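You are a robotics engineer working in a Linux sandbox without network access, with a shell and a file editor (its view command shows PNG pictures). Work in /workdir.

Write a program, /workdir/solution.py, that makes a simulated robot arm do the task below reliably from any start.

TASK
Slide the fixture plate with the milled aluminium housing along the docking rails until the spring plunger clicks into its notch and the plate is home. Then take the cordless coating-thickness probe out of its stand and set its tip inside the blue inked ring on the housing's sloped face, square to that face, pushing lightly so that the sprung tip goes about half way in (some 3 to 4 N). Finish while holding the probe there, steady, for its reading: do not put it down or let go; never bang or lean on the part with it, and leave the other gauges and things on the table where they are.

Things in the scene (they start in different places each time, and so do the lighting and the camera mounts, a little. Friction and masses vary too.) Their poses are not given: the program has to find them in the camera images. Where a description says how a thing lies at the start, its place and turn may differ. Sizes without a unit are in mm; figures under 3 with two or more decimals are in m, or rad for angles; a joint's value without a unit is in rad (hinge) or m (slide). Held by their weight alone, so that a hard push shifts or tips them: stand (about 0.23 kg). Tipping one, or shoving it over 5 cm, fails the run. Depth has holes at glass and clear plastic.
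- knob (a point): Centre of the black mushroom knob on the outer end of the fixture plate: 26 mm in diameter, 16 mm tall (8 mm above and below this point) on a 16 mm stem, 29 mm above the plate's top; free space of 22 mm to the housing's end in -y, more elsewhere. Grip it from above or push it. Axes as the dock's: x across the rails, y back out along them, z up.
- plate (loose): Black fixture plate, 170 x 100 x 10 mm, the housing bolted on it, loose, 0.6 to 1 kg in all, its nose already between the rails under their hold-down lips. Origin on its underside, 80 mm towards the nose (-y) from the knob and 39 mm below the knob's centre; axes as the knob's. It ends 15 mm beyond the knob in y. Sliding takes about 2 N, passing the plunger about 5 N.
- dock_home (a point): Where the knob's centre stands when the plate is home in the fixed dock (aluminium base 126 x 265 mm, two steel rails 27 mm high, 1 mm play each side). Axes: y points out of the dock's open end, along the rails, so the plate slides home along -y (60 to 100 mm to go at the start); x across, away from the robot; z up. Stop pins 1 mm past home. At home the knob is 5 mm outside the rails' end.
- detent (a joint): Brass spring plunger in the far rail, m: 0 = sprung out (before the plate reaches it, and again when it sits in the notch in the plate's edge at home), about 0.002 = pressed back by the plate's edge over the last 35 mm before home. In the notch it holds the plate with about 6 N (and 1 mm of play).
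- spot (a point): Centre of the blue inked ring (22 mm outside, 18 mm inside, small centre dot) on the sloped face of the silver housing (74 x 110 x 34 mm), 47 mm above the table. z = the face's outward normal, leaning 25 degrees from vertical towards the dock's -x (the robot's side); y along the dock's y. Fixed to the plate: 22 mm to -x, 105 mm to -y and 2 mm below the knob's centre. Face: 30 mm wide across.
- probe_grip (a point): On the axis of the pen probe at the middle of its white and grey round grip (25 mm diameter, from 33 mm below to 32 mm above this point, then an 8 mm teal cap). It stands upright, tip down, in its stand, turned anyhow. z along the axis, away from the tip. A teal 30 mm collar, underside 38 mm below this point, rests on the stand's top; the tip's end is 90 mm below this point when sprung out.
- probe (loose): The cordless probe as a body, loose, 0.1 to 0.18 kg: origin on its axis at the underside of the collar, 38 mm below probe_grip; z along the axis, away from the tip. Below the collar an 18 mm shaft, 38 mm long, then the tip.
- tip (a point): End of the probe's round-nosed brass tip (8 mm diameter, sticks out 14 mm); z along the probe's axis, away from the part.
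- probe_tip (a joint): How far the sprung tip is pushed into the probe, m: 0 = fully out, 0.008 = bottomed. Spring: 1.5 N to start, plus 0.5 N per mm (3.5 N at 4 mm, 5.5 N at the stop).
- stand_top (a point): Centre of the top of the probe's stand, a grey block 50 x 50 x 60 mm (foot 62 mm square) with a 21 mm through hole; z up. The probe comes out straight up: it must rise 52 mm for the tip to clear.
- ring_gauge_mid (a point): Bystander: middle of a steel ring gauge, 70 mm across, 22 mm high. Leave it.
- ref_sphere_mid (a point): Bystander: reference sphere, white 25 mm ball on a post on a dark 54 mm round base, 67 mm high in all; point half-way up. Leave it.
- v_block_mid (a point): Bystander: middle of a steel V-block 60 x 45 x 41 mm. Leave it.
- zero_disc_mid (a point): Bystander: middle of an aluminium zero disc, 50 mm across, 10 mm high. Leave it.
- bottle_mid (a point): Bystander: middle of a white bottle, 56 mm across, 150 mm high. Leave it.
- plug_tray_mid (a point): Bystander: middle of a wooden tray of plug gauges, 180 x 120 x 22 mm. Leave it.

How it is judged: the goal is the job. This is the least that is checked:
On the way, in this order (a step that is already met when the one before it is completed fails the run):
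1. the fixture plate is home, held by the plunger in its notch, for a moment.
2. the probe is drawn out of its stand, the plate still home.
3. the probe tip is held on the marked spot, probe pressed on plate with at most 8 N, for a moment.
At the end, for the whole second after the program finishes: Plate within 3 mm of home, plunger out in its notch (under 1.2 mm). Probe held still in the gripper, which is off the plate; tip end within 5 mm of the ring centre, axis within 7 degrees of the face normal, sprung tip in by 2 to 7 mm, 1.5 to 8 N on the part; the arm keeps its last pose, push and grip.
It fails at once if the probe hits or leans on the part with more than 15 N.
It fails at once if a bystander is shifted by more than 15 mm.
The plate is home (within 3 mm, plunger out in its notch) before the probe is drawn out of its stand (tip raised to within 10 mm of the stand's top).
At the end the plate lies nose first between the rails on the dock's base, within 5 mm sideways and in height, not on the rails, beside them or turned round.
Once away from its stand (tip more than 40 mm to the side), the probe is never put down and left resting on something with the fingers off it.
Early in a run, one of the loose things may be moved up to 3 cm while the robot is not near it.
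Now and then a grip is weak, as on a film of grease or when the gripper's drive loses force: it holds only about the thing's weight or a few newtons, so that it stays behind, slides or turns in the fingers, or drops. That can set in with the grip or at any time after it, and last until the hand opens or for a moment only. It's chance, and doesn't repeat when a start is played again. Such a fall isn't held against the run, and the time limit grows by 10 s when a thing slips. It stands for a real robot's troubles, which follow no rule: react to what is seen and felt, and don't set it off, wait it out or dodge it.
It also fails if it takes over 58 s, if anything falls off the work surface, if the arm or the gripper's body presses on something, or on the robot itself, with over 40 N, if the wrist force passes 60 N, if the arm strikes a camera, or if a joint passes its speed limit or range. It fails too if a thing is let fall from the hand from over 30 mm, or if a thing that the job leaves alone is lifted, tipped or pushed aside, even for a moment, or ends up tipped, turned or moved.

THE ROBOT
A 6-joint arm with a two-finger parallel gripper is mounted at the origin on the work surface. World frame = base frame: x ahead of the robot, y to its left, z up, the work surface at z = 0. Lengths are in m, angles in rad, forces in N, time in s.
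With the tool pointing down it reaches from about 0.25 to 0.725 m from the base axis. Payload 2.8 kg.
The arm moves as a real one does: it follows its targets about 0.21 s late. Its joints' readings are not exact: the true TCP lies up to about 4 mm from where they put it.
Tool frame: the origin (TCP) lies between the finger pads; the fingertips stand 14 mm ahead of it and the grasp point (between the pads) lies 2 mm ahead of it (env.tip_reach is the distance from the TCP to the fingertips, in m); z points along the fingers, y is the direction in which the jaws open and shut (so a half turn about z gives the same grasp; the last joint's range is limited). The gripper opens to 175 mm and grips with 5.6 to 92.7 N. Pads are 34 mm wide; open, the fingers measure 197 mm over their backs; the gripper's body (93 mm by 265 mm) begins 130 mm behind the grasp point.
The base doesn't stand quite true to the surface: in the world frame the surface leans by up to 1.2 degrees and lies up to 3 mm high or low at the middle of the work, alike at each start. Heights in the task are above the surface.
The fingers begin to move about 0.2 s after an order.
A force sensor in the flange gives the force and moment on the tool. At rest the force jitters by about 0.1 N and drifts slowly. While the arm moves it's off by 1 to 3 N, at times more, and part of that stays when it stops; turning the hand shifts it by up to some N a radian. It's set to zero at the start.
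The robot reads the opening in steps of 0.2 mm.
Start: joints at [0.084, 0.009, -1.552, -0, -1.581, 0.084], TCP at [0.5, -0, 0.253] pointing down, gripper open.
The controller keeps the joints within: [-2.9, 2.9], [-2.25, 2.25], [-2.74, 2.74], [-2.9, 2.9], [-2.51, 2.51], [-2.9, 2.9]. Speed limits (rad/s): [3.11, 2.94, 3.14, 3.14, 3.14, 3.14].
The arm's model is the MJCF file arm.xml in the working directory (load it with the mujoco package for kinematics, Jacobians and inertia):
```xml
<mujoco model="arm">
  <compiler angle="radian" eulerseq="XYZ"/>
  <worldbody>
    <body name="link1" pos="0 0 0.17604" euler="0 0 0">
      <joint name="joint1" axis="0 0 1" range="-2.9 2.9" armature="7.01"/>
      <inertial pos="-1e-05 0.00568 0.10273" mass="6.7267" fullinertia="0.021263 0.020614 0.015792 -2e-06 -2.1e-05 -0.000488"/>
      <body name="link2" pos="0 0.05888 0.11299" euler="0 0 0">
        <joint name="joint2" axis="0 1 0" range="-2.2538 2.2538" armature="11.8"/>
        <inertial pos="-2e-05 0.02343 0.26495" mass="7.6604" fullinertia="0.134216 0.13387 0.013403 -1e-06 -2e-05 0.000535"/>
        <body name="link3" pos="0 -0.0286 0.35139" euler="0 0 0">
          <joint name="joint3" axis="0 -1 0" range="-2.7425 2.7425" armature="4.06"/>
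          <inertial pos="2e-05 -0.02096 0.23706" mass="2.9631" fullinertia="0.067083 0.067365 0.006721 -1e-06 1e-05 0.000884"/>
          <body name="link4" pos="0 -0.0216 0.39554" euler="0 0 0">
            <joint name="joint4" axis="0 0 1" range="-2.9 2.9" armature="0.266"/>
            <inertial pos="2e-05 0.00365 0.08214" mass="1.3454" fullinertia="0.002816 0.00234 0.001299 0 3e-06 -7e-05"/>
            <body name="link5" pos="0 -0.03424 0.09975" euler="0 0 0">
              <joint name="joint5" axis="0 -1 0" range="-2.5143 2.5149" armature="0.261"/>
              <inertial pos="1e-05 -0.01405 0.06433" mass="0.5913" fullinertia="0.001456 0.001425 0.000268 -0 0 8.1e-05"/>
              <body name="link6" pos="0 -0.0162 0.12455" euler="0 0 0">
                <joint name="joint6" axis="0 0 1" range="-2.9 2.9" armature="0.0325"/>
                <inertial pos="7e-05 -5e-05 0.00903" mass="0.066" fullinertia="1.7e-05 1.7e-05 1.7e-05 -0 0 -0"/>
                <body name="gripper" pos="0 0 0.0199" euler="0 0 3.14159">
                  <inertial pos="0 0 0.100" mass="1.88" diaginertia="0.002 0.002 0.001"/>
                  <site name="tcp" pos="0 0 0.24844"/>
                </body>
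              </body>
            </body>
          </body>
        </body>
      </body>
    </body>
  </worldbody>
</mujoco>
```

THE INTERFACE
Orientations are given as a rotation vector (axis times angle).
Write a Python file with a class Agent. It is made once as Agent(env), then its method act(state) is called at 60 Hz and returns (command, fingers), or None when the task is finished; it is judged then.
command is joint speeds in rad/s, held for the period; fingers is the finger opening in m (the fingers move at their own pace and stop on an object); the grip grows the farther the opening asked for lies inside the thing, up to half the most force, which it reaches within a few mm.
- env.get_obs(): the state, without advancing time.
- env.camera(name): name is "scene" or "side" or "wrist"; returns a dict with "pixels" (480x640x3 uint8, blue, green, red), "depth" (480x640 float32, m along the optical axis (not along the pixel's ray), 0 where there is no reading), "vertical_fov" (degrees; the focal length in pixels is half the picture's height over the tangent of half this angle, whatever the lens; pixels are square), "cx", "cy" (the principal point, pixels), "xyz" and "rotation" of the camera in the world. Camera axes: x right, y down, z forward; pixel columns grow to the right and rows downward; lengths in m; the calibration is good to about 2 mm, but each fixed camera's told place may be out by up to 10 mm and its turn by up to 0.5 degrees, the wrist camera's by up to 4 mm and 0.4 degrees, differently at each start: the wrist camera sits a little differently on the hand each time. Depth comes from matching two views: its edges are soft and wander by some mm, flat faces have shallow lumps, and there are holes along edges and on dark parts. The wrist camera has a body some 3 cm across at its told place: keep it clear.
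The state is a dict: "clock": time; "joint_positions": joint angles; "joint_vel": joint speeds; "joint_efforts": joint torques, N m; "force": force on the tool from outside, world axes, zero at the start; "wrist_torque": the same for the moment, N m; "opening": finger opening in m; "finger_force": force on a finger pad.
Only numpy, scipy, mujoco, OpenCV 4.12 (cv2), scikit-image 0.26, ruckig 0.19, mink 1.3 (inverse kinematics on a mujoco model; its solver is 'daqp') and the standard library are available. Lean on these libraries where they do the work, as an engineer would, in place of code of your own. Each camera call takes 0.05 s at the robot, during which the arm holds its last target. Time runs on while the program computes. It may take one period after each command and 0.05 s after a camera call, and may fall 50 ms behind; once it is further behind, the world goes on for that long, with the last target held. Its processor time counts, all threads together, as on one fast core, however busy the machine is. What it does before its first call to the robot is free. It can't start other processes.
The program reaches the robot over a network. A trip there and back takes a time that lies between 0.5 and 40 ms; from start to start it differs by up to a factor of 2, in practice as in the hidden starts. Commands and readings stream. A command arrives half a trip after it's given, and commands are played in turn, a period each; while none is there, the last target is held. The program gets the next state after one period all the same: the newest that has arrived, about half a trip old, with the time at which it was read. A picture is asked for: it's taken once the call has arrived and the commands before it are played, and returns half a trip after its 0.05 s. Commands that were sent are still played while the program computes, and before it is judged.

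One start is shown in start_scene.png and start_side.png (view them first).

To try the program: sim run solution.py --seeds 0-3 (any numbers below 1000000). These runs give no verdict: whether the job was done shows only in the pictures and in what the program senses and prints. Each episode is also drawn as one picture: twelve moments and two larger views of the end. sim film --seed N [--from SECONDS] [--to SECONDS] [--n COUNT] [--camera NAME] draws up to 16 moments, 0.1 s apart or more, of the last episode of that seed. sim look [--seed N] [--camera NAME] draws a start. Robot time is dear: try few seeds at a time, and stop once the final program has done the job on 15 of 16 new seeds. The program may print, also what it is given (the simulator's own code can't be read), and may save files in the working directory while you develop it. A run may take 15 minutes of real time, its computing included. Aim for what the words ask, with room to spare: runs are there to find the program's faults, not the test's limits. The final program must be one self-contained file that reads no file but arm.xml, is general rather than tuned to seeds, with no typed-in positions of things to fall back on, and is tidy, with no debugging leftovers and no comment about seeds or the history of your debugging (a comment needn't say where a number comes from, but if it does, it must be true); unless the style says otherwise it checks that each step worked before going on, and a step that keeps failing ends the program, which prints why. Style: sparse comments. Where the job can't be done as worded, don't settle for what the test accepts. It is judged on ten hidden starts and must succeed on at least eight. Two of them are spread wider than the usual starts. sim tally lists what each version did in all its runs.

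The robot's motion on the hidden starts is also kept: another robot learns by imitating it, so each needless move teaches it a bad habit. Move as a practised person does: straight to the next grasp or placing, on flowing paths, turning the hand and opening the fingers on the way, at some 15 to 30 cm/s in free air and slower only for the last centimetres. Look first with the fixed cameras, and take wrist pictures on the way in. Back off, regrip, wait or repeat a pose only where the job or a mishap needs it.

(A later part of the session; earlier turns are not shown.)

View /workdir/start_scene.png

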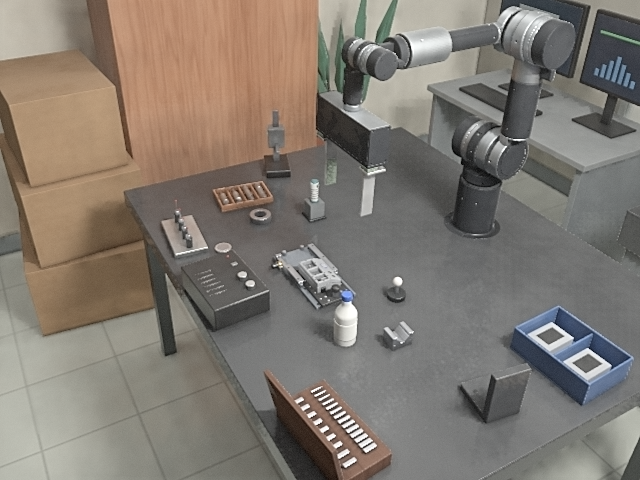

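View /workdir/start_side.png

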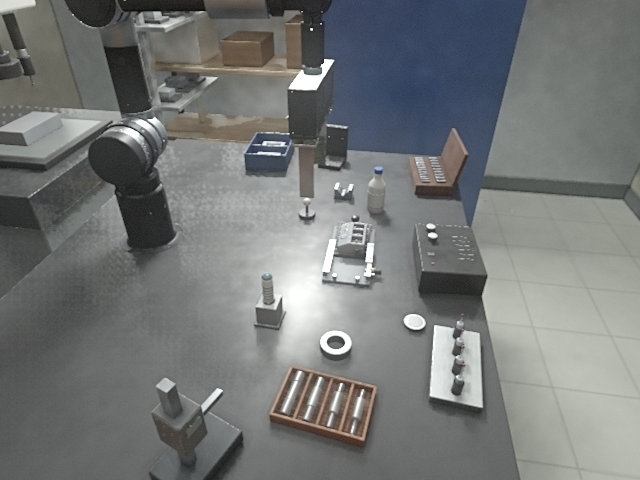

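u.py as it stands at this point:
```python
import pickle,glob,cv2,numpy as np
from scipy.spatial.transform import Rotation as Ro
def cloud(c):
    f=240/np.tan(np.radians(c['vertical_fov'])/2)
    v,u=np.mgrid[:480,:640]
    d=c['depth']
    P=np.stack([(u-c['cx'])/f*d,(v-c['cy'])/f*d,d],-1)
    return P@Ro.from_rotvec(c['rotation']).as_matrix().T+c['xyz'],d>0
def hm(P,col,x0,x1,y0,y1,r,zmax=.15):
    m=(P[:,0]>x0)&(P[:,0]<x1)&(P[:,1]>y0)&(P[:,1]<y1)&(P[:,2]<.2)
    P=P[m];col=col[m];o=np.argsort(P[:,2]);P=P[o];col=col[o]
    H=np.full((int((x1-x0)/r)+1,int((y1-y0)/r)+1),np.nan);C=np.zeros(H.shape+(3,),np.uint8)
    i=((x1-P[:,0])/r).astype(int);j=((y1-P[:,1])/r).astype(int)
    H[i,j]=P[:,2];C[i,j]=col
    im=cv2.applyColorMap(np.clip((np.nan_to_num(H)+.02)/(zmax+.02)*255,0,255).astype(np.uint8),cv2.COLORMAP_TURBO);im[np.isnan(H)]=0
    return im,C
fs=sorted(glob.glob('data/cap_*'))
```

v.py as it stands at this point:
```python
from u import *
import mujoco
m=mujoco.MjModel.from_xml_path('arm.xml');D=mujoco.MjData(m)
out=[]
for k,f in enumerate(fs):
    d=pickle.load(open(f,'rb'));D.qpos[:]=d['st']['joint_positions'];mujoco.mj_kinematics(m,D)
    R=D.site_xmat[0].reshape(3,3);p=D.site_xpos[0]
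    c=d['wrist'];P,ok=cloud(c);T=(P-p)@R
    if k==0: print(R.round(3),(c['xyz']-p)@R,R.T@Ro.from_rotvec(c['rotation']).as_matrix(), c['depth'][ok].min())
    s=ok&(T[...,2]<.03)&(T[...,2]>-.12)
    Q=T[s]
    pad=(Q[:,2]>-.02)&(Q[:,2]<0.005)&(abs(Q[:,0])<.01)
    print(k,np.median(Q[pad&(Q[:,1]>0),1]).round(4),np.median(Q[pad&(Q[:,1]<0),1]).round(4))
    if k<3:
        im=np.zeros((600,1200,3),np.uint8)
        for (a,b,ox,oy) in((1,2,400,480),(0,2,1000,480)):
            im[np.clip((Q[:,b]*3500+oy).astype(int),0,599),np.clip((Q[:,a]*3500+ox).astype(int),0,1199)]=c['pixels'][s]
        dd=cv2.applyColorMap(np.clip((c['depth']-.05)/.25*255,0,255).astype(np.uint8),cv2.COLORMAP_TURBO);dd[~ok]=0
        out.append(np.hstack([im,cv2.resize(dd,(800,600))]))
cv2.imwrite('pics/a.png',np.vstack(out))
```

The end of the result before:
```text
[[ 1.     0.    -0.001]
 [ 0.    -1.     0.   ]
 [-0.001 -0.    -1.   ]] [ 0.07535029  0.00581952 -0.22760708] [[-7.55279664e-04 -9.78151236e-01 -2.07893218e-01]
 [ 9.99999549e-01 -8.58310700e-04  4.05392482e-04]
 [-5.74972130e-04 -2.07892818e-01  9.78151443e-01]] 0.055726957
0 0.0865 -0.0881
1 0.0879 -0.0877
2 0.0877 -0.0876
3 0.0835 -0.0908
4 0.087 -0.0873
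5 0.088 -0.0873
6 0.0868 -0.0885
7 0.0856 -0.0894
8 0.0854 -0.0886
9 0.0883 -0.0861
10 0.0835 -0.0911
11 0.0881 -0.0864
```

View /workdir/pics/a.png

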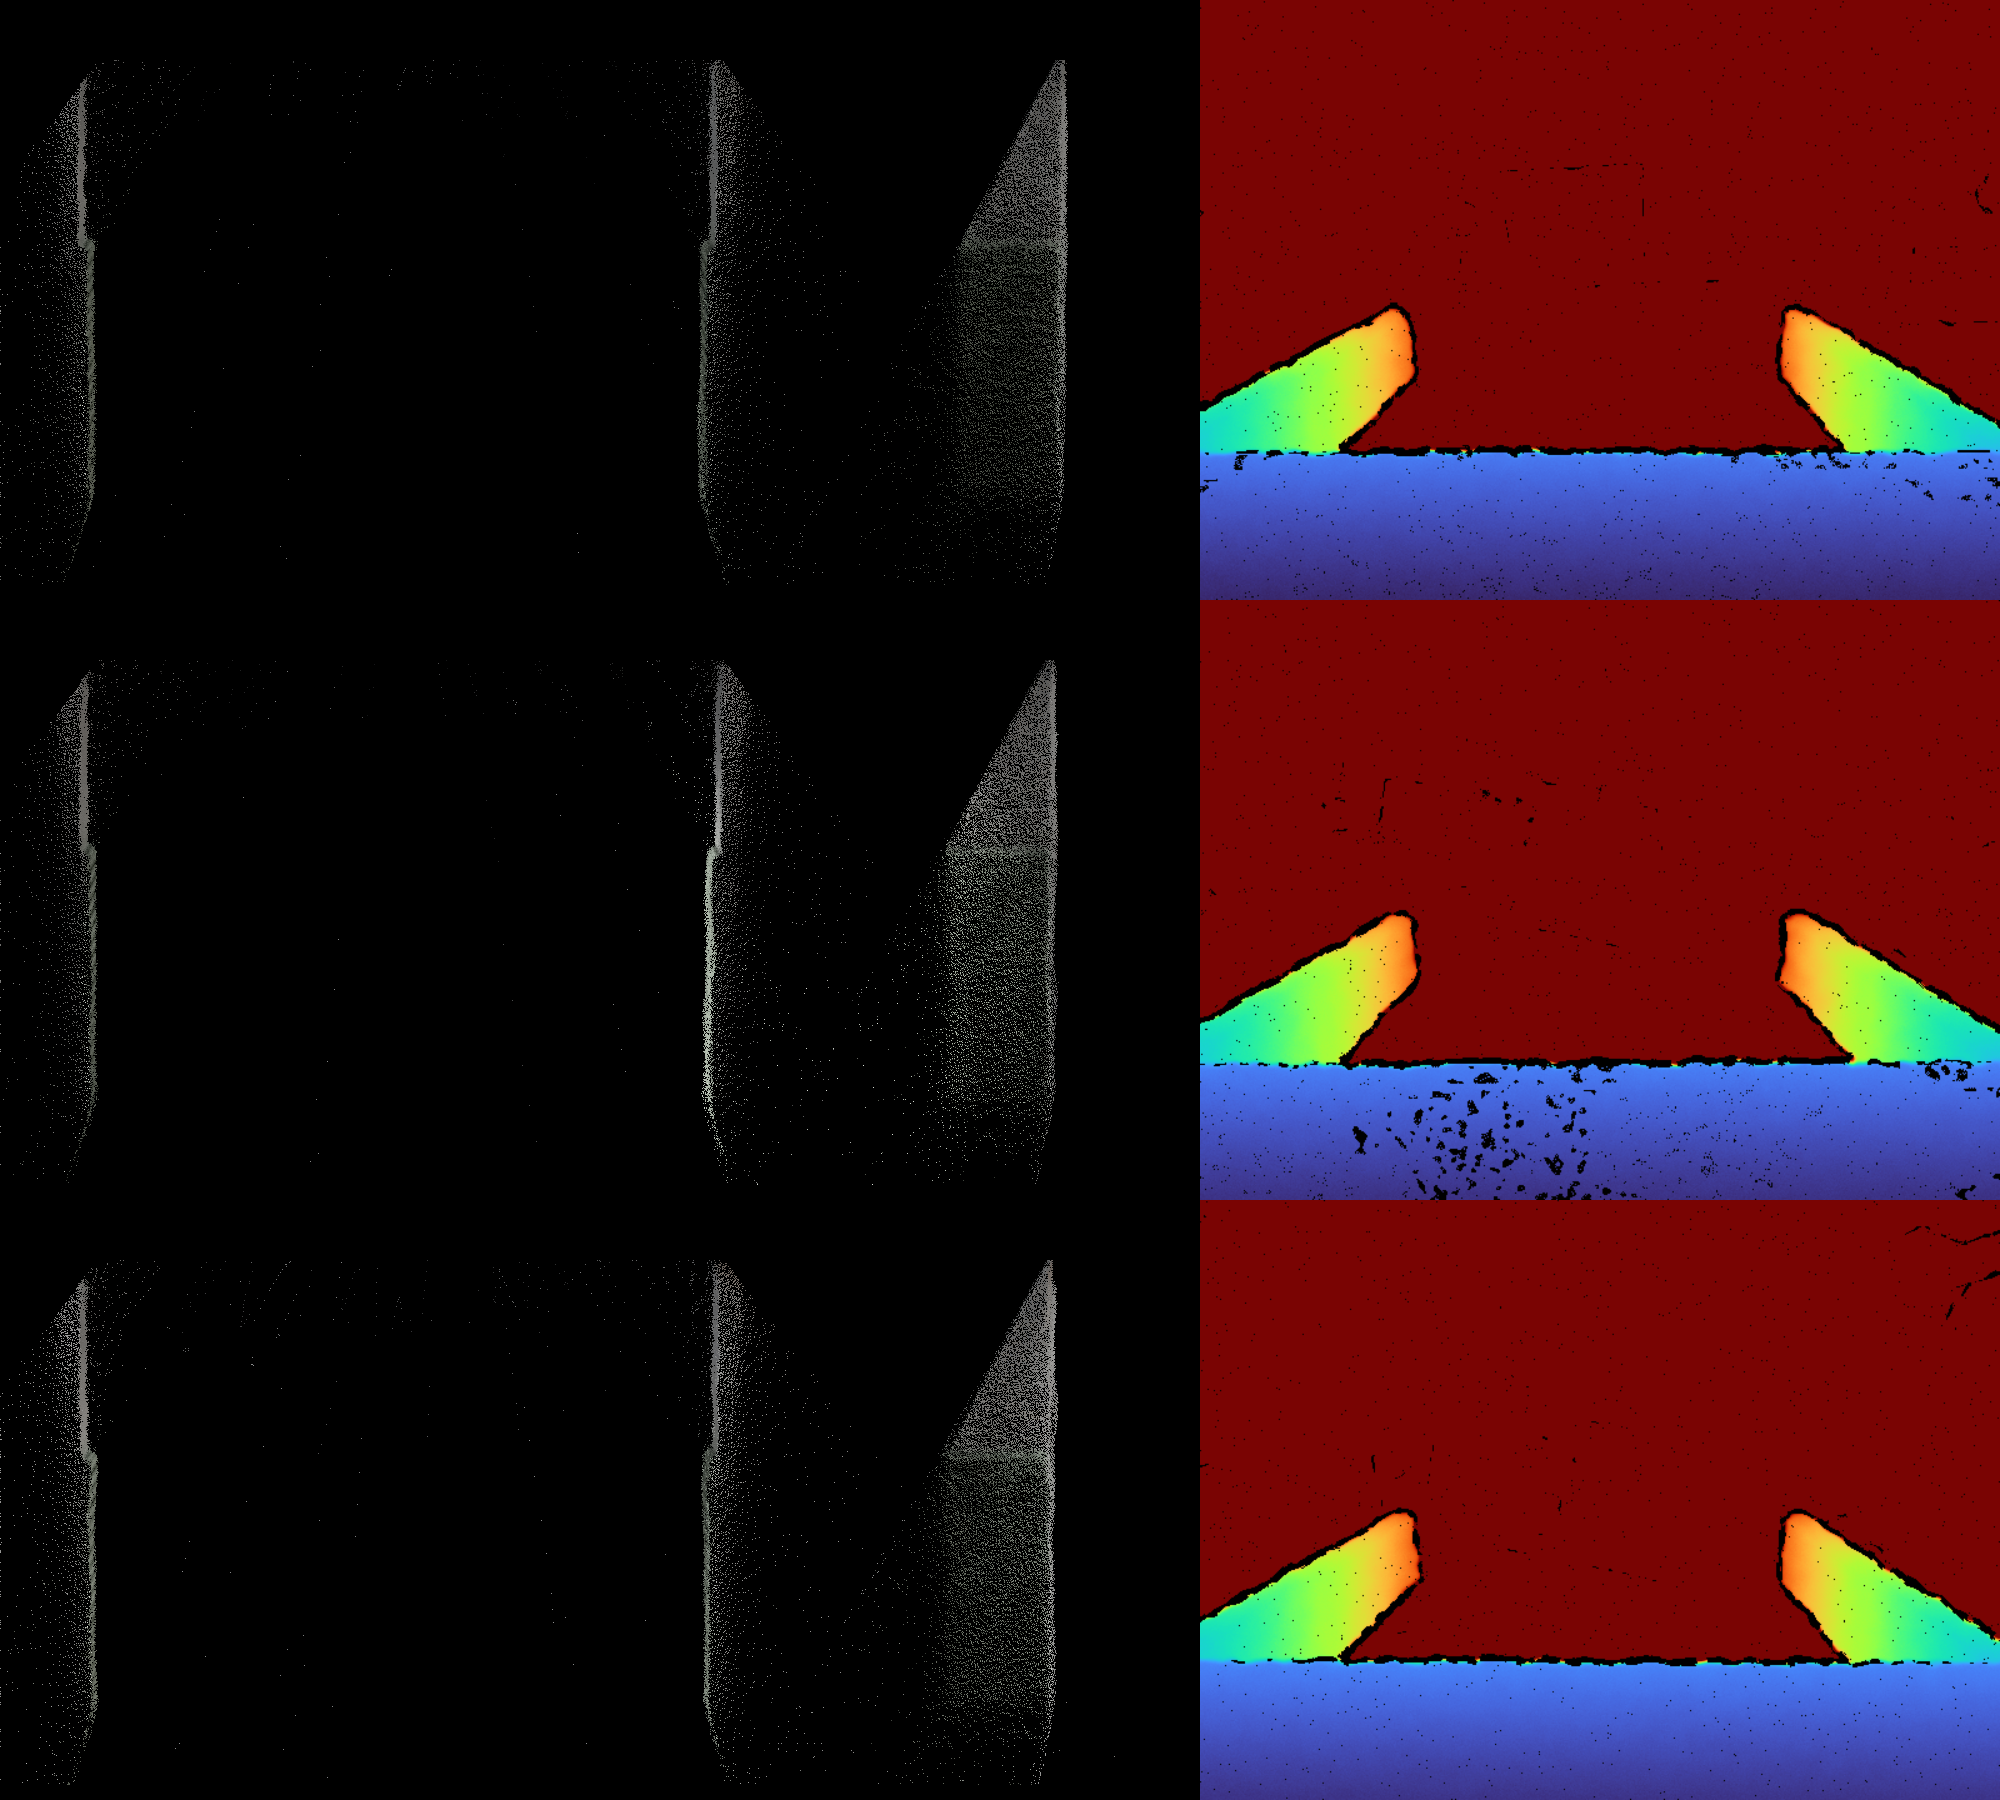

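```bash
cd /workdir; cat > solution.py <<'E'
"""Push the fixture plate home, then hold the thickness probe on the housing's inked ring."""
import cv2
import mujoco
import numpy as np
import ruckig
from scipy import ndimage
from scipy.optimize import least_squares
from scipy.spatial.transform import Rotation

cv2.setNumThreads(1)

DT = 1 / 60
LAG = 0.21
X, Y, Z = np.eye(3)
DOWN = np.diag([1.0, -1.0, -1.0])

# Dock frame: origin on the table below the knob at home.
KNOB_RADIUS = 0.013
SPOT = np.array([-0.022, -0.105, 0.047])
SLOPE = np.radians(25)
FINGER_THICKNESS = 0.011
PAD_HALF_WIDTH = 0.017

PROBE_LENGTH = 0.130
CAP_HEIGHT = 0.138


class Failure(Exception):
    pass


def unit(v):
    return v / np.linalg.norm(v)


def turn(rotvec):
    return Rotation.from_rotvec(rotvec).as_matrix()


def rotvec(R):
    return Rotation.from_matrix(R).as_rotvec()


def frame(z, y):
    """Rotation with the given z axis and its y axis as near to y as can be."""
    x = unit(np.cross(y, z))
    return np.column_stack([x, np.cross(z, x), z])


class View:
    """One colour and depth picture with its camera pose."""

    def __init__(self, shot):
        self.bgr, self.depth = shot["pixels"], shot["depth"]
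        self.f = self.depth.shape[0] / 2 / np.tan(np.radians(shot["vertical_fov"]) / 2)
        self.centre = np.array([shot["cx"], shot["cy"]])
        self.R, self.p = turn(shot["rotation"]), np.array(shot["xyz"], float)

    def rays(self, u, v):
        x, y = (u - self.centre[0]) / self.f, (v - self.centre[1]) / self.f
        return np.stack([x, y, np.ones_like(x)], -1) @ self.R.T

    def project(self, points):
        c = (points - self.p) @ self.R
        return c[..., :2] / c[..., 2:] * self.f + self.centre

    def points(self, mask):
        v, u = np.nonzero(mask & (self.depth > 0))
        return self.p + self.rays(u, v) * self.depth[v, u, None]

    def cloud(self, step, max_jump=np.inf):
        """Every step-th pixel's point, without those on depth edges."""
        kernel = np.ones((3, 3), np.uint8)
        jump = cv2.morphologyEx(self.depth, cv2.MORPH_GRADIENT, kernel)[::step, ::step]
        v, u = np.nonzero((self.depth[::step, ::step] > 0) & (jump < max_jump))
        v, u = v * step, u * step
        return self.p + self.rays(u, v) * self.depth[v, u, None]

    def on_plane(self, u, v, point, normal):
        rays = self.rays(u, v)
        return self.p + rays * ((point - self.p) @ normal / (rays @ normal))[..., None]

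    def teal(self):
        b, g, r = cv2.split(self.bgr.astype(np.float32))
        return np.minimum(b, g) - r - 0.5 * np.abs(b - g)


def in_reach(points):
    r = np.hypot(points[..., 0], points[..., 1])
    return (r > 0.2) & (r < 0.8) & (points[..., 0] > 0.1)


def fit_table(points):
    """Returns a point of the table and its normal."""
    points = points[in_reach(points) & (np.abs(points[:, 2]) < 0.03)]
    points = points[::max(1, len(points) // 3000)]
    A = np.column_stack([points[:, :2], np.ones(len(points))])
    error = points[:, 2] - np.median(points[:, 2])
    for band in (0.008, 0.005, 0.003, 0.0025):
        near = np.abs(error) < band
        c = np.linalg.lstsq(A[near], points[near, 2], rcond=None)[0]
        error = points[:, 2] - A @ c
    return c[2] * Z, unit(np.array([-c[0], -c[1], 1]))


def levelled(points, table):
    return np.column_stack([points[:, :2], (points - table[0]) @ table[1]])


def dock_heights(x, y):
    """Height of the empty dock, all in mm."""
    h = 10.0 * ((abs(x) < 63) & (y < 95) & (y > -170))
    h[(x > 51) & (x < 64) & (y < -2) & (y > -159)] = 22
    h[(x < -46) & (x > -64) & (y < -2) & (y > -159)] = 27
    h[(x > 46) & (x < 64) & (y < -2) & (y > -95)] = 27
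    h[(x > 47) & (x < 64) & (y < -146) & (y > -159)] = 27
    h[(x > 60) & (x < 94) & (abs(y + 119) < 7)] = 22
    h[(x > 60) & (x < 72) & (abs(y + 119) < 15)] = 22
    h[np.hypot(abs(x) - 30, y + 162) < 6] = 26
    return h


def plate_heights(x, y):
    """Height of the plate at home with housing and knob, all in mm."""
    h = 20.0 * ((abs(x) < 50) & (y < 15) & (y > -155))
    housing = (abs(x) < 37) & (abs(y + 90) < 55)
    h[housing] = np.minimum(54, 47 + (x + 22) * np.tan(SLOPE))[housing]
    for y0, y1 in ((-66, -41), (-101, -72), (-140, -107)):
        h[(x > -1) & (x < 31) & (y > y0) & (y < y1)] = 42
    h[np.hypot(x, y) < 13] = 56
    return h


class Dock:
    """Finds the dock (x, y, yaw) and the plate's way to go by matching height maps."""
    GRID = np.mgrid[-120:121, -220:181].astype(float)
    CELL = 0.004
    CORNER = np.array([0.1, -0.6])
    SHAPE = (200, 300)

    def __init__(self):
        self.maps = [ndimage.gaussian_filter(f(*self.GRID), 2.0) / 1000 for f in (dock_heights, plate_heights)]
        self.templates = []
        cells = np.moveaxis(np.mgrid[-40:41, -42:43], 0, -1) * self.CELL
        for yaw in np.radians(np.arange(-60, 61, 6)):
            local = cells.reshape(-1, 2) @ turn(yaw * Z)[:2, :2] + [0, -0.035]
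            mask = (np.abs(local[:, 0]) < 0.085) & (np.abs(local[:, 1] + 0.035) < 0.15)
            shaped = [a.reshape(cells.shape[:2]).astype(np.float32) for a in (self.height(local, 0.08), mask)]
            self.templates.append((yaw, *shaped))

    def height(self, xy, to_go):
        i, j = xy[:, 0] * 1000 + 120, xy[:, 1] * 1000 + 220
        dock = ndimage.map_coordinates(self.maps[0], [i, j], order=1)
        plate = ndimage.map_coordinates(self.maps[1], [i, j - to_go * 1000], order=1)
        return np.maximum(dock, plate)

    def search(self, points):
        cell = np.round((points[:, :2] - self.CORNER) / self.CELL).astype(int)
        keep = np.all((cell >= 0) & (cell < self.SHAPE), 1) & (points[:, 2] < 0.16)
        index = np.ravel_multi_index(cell[keep].T, self.SHAPE)
        total, count = (cv2.GaussianBlur(np.bincount(index, w, np.prod(self.SHAPE)).reshape(self.SHAPE) * 1.0, (0, 0), 1)
                        for w in (np.minimum(points[keep, 2], 0.08), None))
        heights = (total / (count + 1e-3)).astype(np.float32)
        matches = []
        for yaw, template, mask in self.templates:
            cost, _, (j, i), _ = cv2.minMaxLoc(cv2.matchTemplate(heights, template, cv2.TM_SQDIFF, mask=mask))
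            matches.append((cost / mask.sum(), yaw, i, j))
        _, yaw, i, j = min(matches)
        middle = self.CORNER + np.array([i + 40, j + 42]) * self.CELL
        return np.array([*(middle + turn(yaw * Z)[:2, 1] * 0.035), yaw, 0.08])

    def refine(self, points, guess, count=2500):
        """Returns the fitted pose and the share of the dock's points that agree with it."""
        def local(pose):
            return (points[:, :2] - pose[:2]) @ turn(pose[2] * Z)[:2, :2]

        def error(pose):
            return self.height(local(pose), pose[3]) - points[:, 2]

        xy = local(guess)
        points = points[(np.abs(xy[:, 0]) < 0.08) & (xy[:, 1] > -0.19) & (xy[:, 1] < 0.14) & (points[:, 2] < 0.062)]
        if len(points) < 300:
            return guess, 0.0
        points = points[np.random.default_rng(0).permutation(len(points))[:count]]
        fit = least_squares(error, guess, loss="soft_l1", f_scale=0.003, x_scale=[1, 1, 10, 1],
                            ftol=1e-3, max_nfev=20)
        raised = (points[:, 2] > 0.006) | (fit.fun + points[:, 2] > 0.006)
        return fit.x, np.sum(raised & (np.abs(fit.fun) < 0.005)) / max(raised.sum(), 1)


def find_ring(view, guess, R):
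    """Centre of the blue ring on the face with axes R near guess, or None."""
    cell = 0.0005
    grid = np.moveaxis(np.mgrid[-50:51, -50:51], 0, -1) * cell
    uv = view.project(guess + grid @ R[:, :2].T).astype(np.float32)
    b, g, r = cv2.split(cv2.remap(view.bgr, uv, None, cv2.INTER_LINEAR).astype(np.float32))
    blue = np.clip(b - np.maximum(g, r) - 5, 0, 30)
    radius = np.linalg.norm(grid[24:-24, 24:-24], axis=-1)
    template = np.exp(-0.5 * ((radius - 0.010) / 0.001) ** 2).astype(np.float32)
    _, score, _, (j, i) = cv2.minMaxLoc(cv2.matchTemplate(blue, template, cv2.TM_CCOEFF_NORMED))
    if score < 0.4 or blue.max() < 8:
        return None
    centre = guess + R[:, :2] @ grid[i + 26, j + 26]
    disc = np.linalg.norm(grid - grid[i + 26, j + 26], axis=-1) < 0.009
    u, v = np.round(uv[disc][::3]).astype(int).T
    u, v = u.clip(0, 639), v.clip(0, 479)
    rise = (view.p + view.rays(u, v) * view.depth[v, u, None] - centre) @ R[:, 2]
    rise = rise[np.abs(rise) < 0.008]
    if len(rise) < 30:
        return None
    ray = centre - view.p
    return centre + ray * np.median(rise) / (ray @ R[:, 2])


def find_cap_from_afar(views, clouds):
    """Rough place of the upright probe's teal cap, or None."""
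    points = np.vstack(clouds)
    points = points[(points[:, 2] > 0.04) & (points[:, 2] < 0.13)]
    found = []
    for view in views:
        teal = cv2.GaussianBlur(view.teal(), (0, 0), 1.2)
        v, u = np.nonzero((teal > 6) & (teal == cv2.dilate(teal, np.ones((9, 9)))))
        caps = view.on_plane(u, v, (CAP_HEIGHT - 0.004) * Z, Z)
        for cap, strength in zip(caps[in_reach(caps)], teal[v, u][in_reach(caps)]):
            below = np.linalg.norm(points[:, :2] - cap[:2], axis=1) < 0.035
            if below.sum() > 15 and np.sum(points[below, 2] > 0.08) > 3:
                found.append((strength, cap))
    if not found:
        return None
    strength, caps = map(np.array, zip(*found))
    weight = (np.linalg.norm(caps[:, None] - caps, axis=-1) < 0.035) * strength
    return np.average(caps, 0, weight[weight.sum(1).argmax()])


def find_cap(view, guess, radius):
    """Top of the upright probe near guess in a wrist picture, or None."""
    points = view.points(view.teal() > 10)
    points = points[(np.linalg.norm(points[:, :2] - guess[:2], axis=1) < radius) & (np.abs(points[:, 2] - guess[2]) < 0.02)]
    if len(points) < 40:
        return None
    return np.median(points, 0)


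class Stroke:
    """A jerk-limited straight move. Strokes add up, so that overlapping ones make a flowing path."""

    def __init__(self, delta, speed, accel, start, min_duration=None):
        self.delta, self.start = delta, start
        self.length = max(np.linalg.norm(delta[:3]), 0.25 * np.linalg.norm(delta[3:]), 1e-6)
        request = ruckig.InputParameter(1)
        request.current_position, request.target_position = [0], [self.length]
        request.max_velocity, request.max_acceleration, request.max_jerk = [speed], [accel], [6 * accel]
        request.minimum_duration = min_duration
        self.path = ruckig.Trajectory(1)
        ruckig.Ruckig(1).calculate(request, self.path)
        self.duration = self.path.duration
        self.end = start + self.duration

    def at(self, t):
        return self.delta * self.path.at_time(np.clip(t - self.start, 0, self.duration))[0][0] / self.length


class Arm:
    """Turns strokes of the tool (position, and rotation vector from pointing down) into joint speeds."""

    def __init__(self):
        self.model = mujoco.MjModel.from_xml_path("arm.xml")
        self.data = mujoco.MjData(self.model)
        self.time = 0.0
        self.strokes = []

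    def start(self, q):
        self.q = np.array(q)
        p, R = self.fk(q)
        self.rest = np.r_[p, rotvec(R @ DOWN)]

    def fk(self, q):
        self.data.qpos[:] = q
        mujoco.mj_kinematics(self.model, self.data)
        return self.data.site_xpos[0].copy(), self.data.site_xmat[0].reshape(3, 3).copy()

    def ik(self, p, R, q, steps=2):
        J = np.zeros((6, 6))
        for _ in range(steps):
            p_now, R_now = self.fk(q)
            mujoco.mj_comPos(self.model, self.data)
            mujoco.mj_jacSite(self.model, self.data, J[:3], J[3:], 0)
            error = np.r_[p - p_now, rotvec(R @ R_now.T)]
            q = q + J.T @ np.linalg.solve(J @ J.T + 1e-4 * np.eye(6), error)
        return np.clip(q, *(self.model.jnt_range.T * 0.98))

    def target(self):
        return self.rest + sum(s.at(self.time) for s in self.strokes)

    def goal(self):
        return self.rest + sum(s.delta for s in self.strokes)

    def remaining(self):
        return max([s.end - self.time for s in self.strokes], default=0.0)

    def shift(self, dp, dr=(0, 0, 0), speed=0.28, accel=0.8, delay=0.0, duration=None):
        stroke = Stroke(np.r_[dp, dr], speed, accel, self.time + max(delay, 0), duration)
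        self.strokes.append(stroke)
        return stroke

    def go(self, p, R=None, **options):
        goal = self.goal()
        return self.shift(p - goal[:3], np.zeros(3) if R is None else rotvec(R @ DOWN) - goal[3:], **options)

    def halt(self):
        self.rest, self.strokes = self.target(), []

    def step(self):
        self.time += DT
        self.rest = self.rest + sum(s.delta for s in self.strokes if s.end <= self.time)
        self.strokes = [s for s in self.strokes if s.end > self.time]
        target = self.target()
        speeds = (self.ik(target[:3], turn(target[3:]) @ DOWN, self.q) - self.q) / DT
        speeds /= max(1.0, np.abs(speeds).max() / 2.2)
        self.q = self.q + speeds * DT
        return speeds


class Agent:
    def __init__(self, env):
        self.env = env
        self.arm = Arm()
        self.dock = Dock()
        self.camera_shift = np.zeros(3)
        self.forces = []
        self.script = self.run()

    def act(self, state):
        self.state = state
        self.p, self.R = self.arm.fk(state["joint_positions"])
        self.forces.append(np.array(state["force"]))
        try:
            next(self.script)
        except StopIteration:
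            return None
        except Failure as failure:
            print(f"Giving up: {failure}.")
            return None
        return self.arm.step(), self.fingers

    def note(self, *a):
        pass

    def force(self, ticks=3):
        return np.mean(self.forces[-ticks:], 0)

    def wait(self, seconds):
        for _ in range(round(seconds / DT)):
            yield

    def until_left(self, seconds):
        """Runs until the planned strokes have this long to go; negative values wait beyond their end."""
        yield from self.wait(self.arm.remaining() - seconds)

    def look(self):
        """A wrist picture, with the pose of the tool when it was taken."""
        view = View(self.env.camera("wrist"))
        view.tool_R = view.R @ self.mount_R.T
        view.tool_p = view.p - view.tool_R @ self.mount_p
        view.p = view.p + view.tool_R @ self.camera_shift
        return view

    def run(self):
        self.arm.start(self.state["joint_positions"])
        self.fingers = self.state["opening"]
        self.survey()
        yield from self.dock_plate()
        yield from self.take_probe()
        yield from self.measure()

    def survey(self):
        views = [View(self.env.camera(name)) for name in ("scene", "side", "wrist")]
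        wrist = views[-1]
        self.mount_R, self.mount_p = self.R.T @ wrist.R, (wrist.p - self.p) @ self.R
        self.calibrate(wrist)
        wrist.p = wrist.p + self.R @ self.camera_shift
        clouds = []
        for view, jump in zip(views, (0.05, 0.05, 0.02)):
            points = view.cloud(2, jump)
            self.table = fit_table(points)
            clouds.append(levelled(points, self.table))
        self.cap = find_cap_from_afar(views, clouds)
        if self.cap is None:
            raise Failure("no probe in sight")
        self.pose, agreement = self.dock.refine(np.vstack(clouds), self.dock.search(np.vstack(clouds)))
        self.note("survey", self.camera_shift, self.cap, self.pose, agreement)
        if agreement < 0.4:
            raise Failure("no dock in sight")

    def calibrate(self, view):
        """Finds how far the wrist camera is off its told place from where it sees the open fingers."""
        points = (view.cloud(1, 0.01) - self.p) @ self.R
        points = points[(points[:, 2] > -0.055) & (points[:, 2] < 0.0) & (np.abs(points[:, 0]) < 0.03)]
        sides = [points[points[:, 1] * sign > 0.05] for sign in (1, -1)]
        pads = [np.median(side[np.abs(side[:, 0]) < 0.01, 1]) for side in sides]
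        edges = [np.median(side[(np.abs(side[:, 1]) > abs(pad) + 0.003) & (side[:, 0] > 0.01), 0])
                 for side, pad in zip(sides, pads)]
        shift = np.array([PAD_HALF_WIDTH - np.mean(edges), -np.mean(pads), 0])
        self.camera_shift = np.nan_to_num(shift).clip(-0.006, 0.006)

    def dock_axes(self):
        return frame(self.table[1], turn(self.pose[2] * Z)[:, 1])

    def in_dock(self, point):
        origin, up = self.table
        xy = self.pose[:2]
        return np.r_[xy, origin[2] - up[:2] @ xy / up[2]] + self.dock_axes() @ point

    def see_dock(self):
        view = self.look()
        points = view.cloud(3, 0.02)
        table = fit_table(points)
        yield
        pose, agreement = self.dock.refine(levelled(points, table), self.pose)
        self.note("dock", pose, agreement, table)
        if agreement > 0.6:
            self.pose, self.table = pose, table
        return view

    def dock_plate(self):
        arm = self.arm
        reach = KNOB_RADIUS + FINGER_THICKNESS

        def behind_knob():
            return self.in_dock([0, self.pose[3] + reach + 0.012, 0.049])

        self.fingers = 0.0
        goal = behind_knob()
        across = arm.go(np.r_[goal[:2], self.p[2]], self.dock_axes() @ DOWN, duration=1.0)
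        arm.go(goal, speed=0.2, accel=0.5, delay=across.duration - 0.7)
        yield from self.until_left(0.8)
        yield from self.see_dock()
        arm.go(behind_knob(), self.dock_axes() @ DOWN)
        yield from self.until_left(0.1)
        out = self.dock_axes()[:, 1]
        home = self.in_dock([0, reach, 0.049])
        zero = self.force(10)
        arm.go(home + 0.005 * out, speed=0.08, accel=0.3)
        yield from self.until_left(0.2)
        arm.go(home - 0.006 * out, speed=0.008, accel=0.1)
        while arm.remaining() > 0 and (self.force() - zero) @ out < 14:
            yield
        self.note("stop", (self.p - home) @ out, (arm.target()[:3] - home) @ out)
        arm.halt()
        arm.shift(0.008 * out)
        arm.shift(0.14 * Z, delay=0.15)
        self.pose[3] = 0
        self.fingers = 0.055
        yield from self.until_left(0.3)
        view = yield from self.see_dock()
        self.face = self.dock_axes() @ turn(-SLOPE * Y)
        self.spot = find_ring(view, self.in_dock(SPOT), self.face)
        self.note("ring", self.spot, (self.spot - self.in_dock(SPOT)) @ self.dock_axes())

    def take_probe(self):
        arm = self.arm
        arm.go(self.cap + 0.05 * Z)
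        yield from self.until_left(0.4)
        self.cap = find_cap(self.look(), self.cap, 0.06)
        self.note("cap", self.cap)
        arm.go(self.cap + 0.05 * Z)
        yield from self.until_left(-0.5)
        self.cap = find_cap(self.look(), self.cap, 0.06)
        self.note("cap", self.cap)
        arm.go(self.cap - 0.045 * self.table[1], speed=0.15, accel=0.5)
        yield from self.until_left(-0.3)
        self.look()
        self.fingers = 0.015
        yield from self.wait(1.0)
        self.look()
        arm.shift(0.085 * self.table[1], speed=0.2, accel=0.5)
        yield from self.until_left(0.0)
        self.look()

    def measure(self):
        arm = self.arm
        normal = self.face[:, 2]
        arm.go(self.spot + (0.083 + 0.03) * normal, self.face @ DOWN)
        yield from self.until_left(0.3)
        self.look()
        yield from self.until_left(-0.6)
        view = self.look()
        spot = find_ring(view, self.spot, self.face)
        self.note("ring", spot)
        arm.shift(-0.02 * normal, speed=0.05)
        yield from self.until_left(-0.5)
        self.look()
        zero = self.force(10)
        arm.shift(-0.02 * normal, speed=0.006)
        while arm.remaining() > 0 and (self.force() - zero) @ normal < 3:
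            yield
        arm.halt()
        yield from self.wait(2)
        self.look()
E
cat > wrap.py <<'E'

import pickle as _pk, time as _tm
_Base = Agent
class _Env:
    def __init__(s, env, a): s.e=env; s.a=a; s.tip_reach=env.tip_reach
    def get_obs(s): return s.e.get_obs()
    def camera(s, n):
        c=s.e.camera(n); s.a._shots.append((s.a.state['clock'],n,c)); return c
class Agent(_Base):
    def __init__(s, env):
        s._shots=[]; s._log=[]; s._notes=[]
        super().__init__(_Env(env,s))
    def note(s,*a):
        np.set_printoptions(precision=4,suppress=True,linewidth=200)
        print('%.2f'%s.state['clock'],*[round(float(x),4) if isinstance(x,float) else x for x in a]); s._notes.append((s.state['clock'],a))
    def act(s, st):
        try: r=super().act(st)
        except Exception:
            import traceback; print(traceback.format_exc()); r=None
        s._log.append(dict(st,p=s.p,R=s.R,target=s.arm.target(),fingers=s.fingers,qt=s.arm.q))
        if r is None or st['clock']>66:
            r=None
            _pk.dump(dict(shots=s._shots,log=s._log,notes=s._notes,shift=s.camera_shift),open('/workdir/data/last.pkl','wb'))
        return r
E
cat > go.sh <<'E'
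#!/bin/bash
# go.sh seed...   logged development runs
cd /workdir; cat solution.py ${EXTRA} wrap.py > dev.py
for s in "$@"; do rm -f data/last.pkl; sim run dev.py --seeds $s --film | grep -v '^1 run'; mv data/last.pkl data/run_$s.pkl; done
E
chmod +x go.sh
cat > t.py <<'E'
from u import *
import solution as S,time
np.set_printoptions(precision=4,suppress=True,linewidth=200)
for f in fs:
    d=pickle.load(open(f,'rb'))
    class E:
        def camera(s,n): return d[n]
    a=S.Agent(E());a.note=print;a.state=d['st'];a.p,a.R=a.arm.fk(d['st']['joint_positions'])
    t=time.process_time();a.survey();t=time.process_time()-t
    v=S.View(d['wrist']);v.p+=a.R@a.camera_shift
    pose,ag=a.dock.refine(S.levelled(v.cloud(3,.02),a.table),a.pose);a.pose=pose
    g=a.in_dock(S.SPOT+[0,pose[3],0]);r=S.find_ring(v,g,a.dock_axes()@S.turn(-S.SLOPE*S.Y))
    print('    ',round(t,3),pose,round(ag,2),None if r is None else (r-g)@a.dock_axes())
E
OMP_NUM_THREADS=1 python3 t.py
```

```text
survey [-0.001   0.0008  0.    ] [ 0.4907 -0.312   0.134 ] [0.5493 0.0351 0.0386 0.0781] 0.848573092603378
     0.943 [0.5489 0.0345 0.0414 0.0792] 0.9 [ 0.     -0.002   0.0001]
survey [ 0.0021 -0.0003  0.    ] [0.3357 0.2607 0.134 ] [ 0.5297  0.1215 -0.2416  0.0968] 0.7912952281069743
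     0.916 [ 0.5301  0.1214 -0.2418  0.0969] 0.85 [-0.0002 -0.0008  0.001 ]
survey [0.0021 0.0001 0.    ] [ 0.6557 -0.2377  0.134 ] [ 0.4943  0.0909 -0.2084  0.0887] 0.7839005942733658
     1.036 [ 0.4942  0.0904 -0.2104  0.0901] 0.84 [-0.0001 -0.0019 -0.0004]
survey [0.0012 0.0036 0.    ] [ 0.5082 -0.3315  0.134 ] [0.5013 0.1712 0.2245 0.0774] 0.7981194690265486
     1.018 [0.5009 0.1713 0.225  0.0772] 0.86 [-0.0003 -0.0008  0.0005]
survey [-0.0035 -0.0002  0.    ] [ 0.501  -0.2456  0.134 ] [ 0.5142  0.1893 -0.113   0.0735] 0.7969179966978536
     0.885 [ 0.5143  0.1891 -0.115   0.0744] 0.87 [ 0.0001 -0.001  -0.001 ]
survey [ 0.     -0.0004  0.    ] [ 0.4634 -0.3637  0.134 ] [ 0.6569  0.1224 -0.0554  0.0847] 0.8004115226337448
     0.98 [ 0.6564  0.121  -0.0527  0.0855] 0.86 [-0.0005 -0.0007  0.0004]
survey [-0.0014  0.0009  0.    ] [ 0.4969 -0.3533  0.134 ] [ 0.617   0.1179 -0.2013  0.0754] 0.8136645962732919
     0.646 [ 0.6173  0.1183 -0.2024  0.0749] 0.88 [ 0.     -0.0011  0.0004]
survey [0.0001 0.0019 0.    ] [ 0.4524 -0.3394  0.134 ] [ 0.6219  0.1823 -0.133   0.0933] 0.77088948787062
     0.62 [ 0.6221  0.1814 -0.1322  0.0944] 0.84 [-0.0004 -0.0005  0.0009]
survey [0.0003 0.0019 0.    ] [ 0.4201 -0.2336  0.134 ] [0.569  0.0431 0.143  0.0782] 0.8291284403669725
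     0.709 [0.569  0.0436 0.1439 0.0771] 0.89 [ 0.     -0.002   0.0001]
survey [-0.0006 -0.001   0.    ] [0.4594 0.227  0.134 ] [ 0.6387 -0.0138  0.1406  0.0985] 0.825923942153187
     0.693 [ 0.639  -0.0139  0.1423  0.0982] 0.9 [-0.0006 -0.0014  0.0012]
survey [0.0014 0.0035 0.    ] [ 0.5084 -0.1127  0.134 ] [ 0.589   0.1245 -0.1704  0.0654] 0.7917855105533371
     0.827 [ 0.5893  0.1246 -0.1747  0.0659] 0.88 [-0.     -0.0014 -0.0005]
survey [ 0.0022 -0.0005  0.    ] [0.3393 0.248  0.134 ] [ 0.5174  0.1754 -0.2387  0.0968] 0.7843032568072611
     0.77 [ 0.5174  0.1754 -0.2379  0.097 ] 0.85 [ 0.0004 -0.0014  0.    ]
```

```bash
cd /workdir; time ./go.sh 0 1; ls pics
```

```text
seed 0: stopped at 6.00 s: the force at the wrist passed 60 N (6.0 s, 0.26 s of it while the program computed)
  peaks (forces smoothed over 0.04 s; joint_speed as a share of its limit): {'wrist_N': 61.49, 'joint_speed': 0.23}
  printed:
    0.00 survey [ 0.0021 -0.0003  0.    ] [0.3357 0.2607 0.134 ] [ 0.5298  0.1215 -0.2412  0.0968] 0.7932
    2.00 dock [ 0.5306  0.1195 -0.2401  0.0987] 0.8475 (array([-0.    , -0.    , -0.0063]), array([-0.0108,  0.0016,  0.9999]))
    5.65 stop 0.0 -0.0054
seed 0 drawn, picture: /workdir/pics/film_13_0.png
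seed 1: stopped at 6.09 s: the force at the wrist passed 60 N (6.09 s, 0.5 s of it while the program computed)
  peaks (forces smoothed over 0.04 s; joint_speed as a share of its limit): {'wrist_N': 62.5, 'joint_speed': 0.18}
  printed:
    0.00 survey [0.0012 0.0036 0.    ] [ 0.5082 -0.3315  0.134 ] [0.5012 0.1717 0.2232 0.0769] 0.8055
    2.34 dock [0.5014 0.1724 0.2275 0.078 ] 0.8579 (array([-0.    , -0.    , -0.0021]), array([-0.009 ,  0.0059,  0.9999]))
    5.76 stop -0.001 -0.0055
seed 1 drawn, picture: /workdir/pics/film_14_1.png
a.png
all_scene.png
all_side.png
all_wrist.png
b.png
film_13_0.png
film_14_1.png
mv: cannot stat 'data/last.pkl': No such file or directory
mv: cannot stat 'data/last.pkl': No such file or directory

real	0m42.690s
user	0m0.142s
sys	0m0.028s
```

```bash
cd /workdir; cat > wrap.py <<'E'

import pickle as _pk
_Base = Agent
_f=open('/workdir/data/last.pkl','wb',buffering=0)
def _w(k,v): _f.write(_pk.dumps((k,v),5))
class _Env:
    def __init__(s, env, a): s.e=env; s.a=a; s.tip_reach=env.tip_reach
    def get_obs(s): return s.e.get_obs()
    def camera(s, n):
        c=s.e.camera(n); _w('shots',(s.a.state['clock'],n,c)); return c
class Agent(_Base):
    def __init__(s, env):
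        super().__init__(_Env(env,s))
    def note(s,*a):
        np.set_printoptions(precision=4,suppress=True,linewidth=200)
        print('%.2f'%s.state['clock'],*[round(float(x),4) if isinstance(x,float) else x for x in a]); _w('notes',(s.state['clock'],a))
    def act(s, st):
        try: r=super().act(st)
        except Exception:
            import traceback; print(traceback.format_exc()); r=None
        _w('log',dict(st,p=s.p,R=s.R,target=s.arm.target(),fingers=s.fingers,qt=s.arm.q))
        return r
E
cat >> u.py <<'E'
np.set_printoptions(precision=4,suppress=True,linewidth=200)
def load(s):
    d={'log':[],'shots':[],'notes':[]};f=open(f'data/run_{s}.pkl','rb')
    while 1:
        try:k,v=pickle.load(f)
        except Exception:break
        d[k].append(v)
    d['L']={k:np.array([x[k] for x in d['log']]) for k in d['log'][0]}
    return d
def plot(t,panels,name='pics/a.png',W=1700,H=260):
    ims=[]
    for title,Y in panels:
        Y=np.asarray(Y).reshape(len(t),-1);im=np.full((H,W,3),255,np.uint8);lo,hi=Y.min(),Y.max();hi+=1e-9
        fy=lambda y:H-15-(y-lo)/(hi-lo)*(H-30);fx=lambda x:60+(x-t[0])/(t[-1]-t[0])*(W-70)
        for y in np.linspace(lo,hi,6): cv2.line(im,(60,int(fy(y))),(W,int(fy(y))),(225,)*3);cv2.putText(im,'%.3g'%y,(0,int(fy(y))+4),0,.45,(0,0,0))
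        st=.5 if t[-1]-t[0]<10 else 1
        for x in np.arange(np.ceil(t[0]),t[-1],st): cv2.line(im,(int(fx(x)),0),(int(fx(x)),H),(225,)*3);cv2.putText(im,'%g'%x,(int(fx(x)),H-2),0,.45,(0,0,0))
        for y,c in zip(Y.T,[(0,0,255),(0,160,0),(255,0,0),(0,0,0),(200,0,200),(0,160,200)]): cv2.polylines(im,[np.c_[fx(t),fy(y)].astype(np.int32)],False,c,1,cv2.LINE_AA)
        cv2.putText(im,title,(70,15),0,.55,(0,0,0));ims.append(im)
    cv2.imwrite(name,np.vstack(ims))
E
python3 - <<'E'
s=open('solution.py').read()
s=s.replace("""        yield from self.until_left(0.2)
        arm.go(home - 0.006 * out, speed=0.008, accel=0.1)
        while arm.remaining() > 0 and (self.force() - zero) @ out < 14:""","""        yield from self.until_left(0.0)
        arm.go(home - 0.004 * out, speed=0.004, accel=0.1)
        while arm.remaining() > 0 and (self.force() - zero) @ out < 14:""")
s=s.replace("        arm.shift(0.008 * out)\n","        arm.shift(0.008 * out, accel=3)\n")
open('solution.py','w').write(s)
E
./go.sh 0
cat > p.py <<'E'
from u import *
import sys
d=load(sys.argv[1]);L=d['L'];t=L['clock'];m=np.ones(len(t),bool)
if len(sys.argv)>2: m=(t>float(sys.argv[2]))&(t<float(sys.argv[3]))
v=np.einsum('i,ij->ij',1/np.maximum(t[2:]-t[:-2],1e-3),L['p'][2:]-L['p'][:-2]);v=np.r_[v[:1],v,v[-1:]]
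plot(t[m],[('vel, speed',np.c_[v,np.linalg.norm(v,axis=1)][m]),('target-p mm',1e3*(L['target'][:,:3]-L['p'])[m]),('force',L['force'][m]),('tool z force',np.einsum('ij,ij->i',L['force'],L['R'][:,:,2])[m]),('torque',L['wrist_torque'][m]),('opening mm, finger force',np.c_[L['opening']*1e3,L['finger_force'],L['fingers']*1e3][m])])
E
python3 p.py 0
```

View /workdir/pics/a.png

```text
seed 0: stopped at 7.17 s: the force at the wrist passed 60 N (7.17 s, 0.2 s of it while the program computed)
  peaks (forces smoothed over 0.04 s; joint_speed as a share of its limit): {'wrist_N': 62.18, 'joint_speed': 0.23}
  printed:
    0.00 survey [ 0.0021 -0.0003  0.    ] [0.3357 0.2607 0.134 ] [ 0.5298  0.1215 -0.2412  0.0968] 0.7932
    1.94 dock [ 0.5306  0.1204 -0.2376  0.0976] 0.8676 (array([-0.    , -0.    , -0.0063]), array([-0.0109,  0.0016,  0.9999]))
    6.78 stop -0.0007 -0.004
seed 0 drawn, picture: /workdir/pics/film_15_0.png
```

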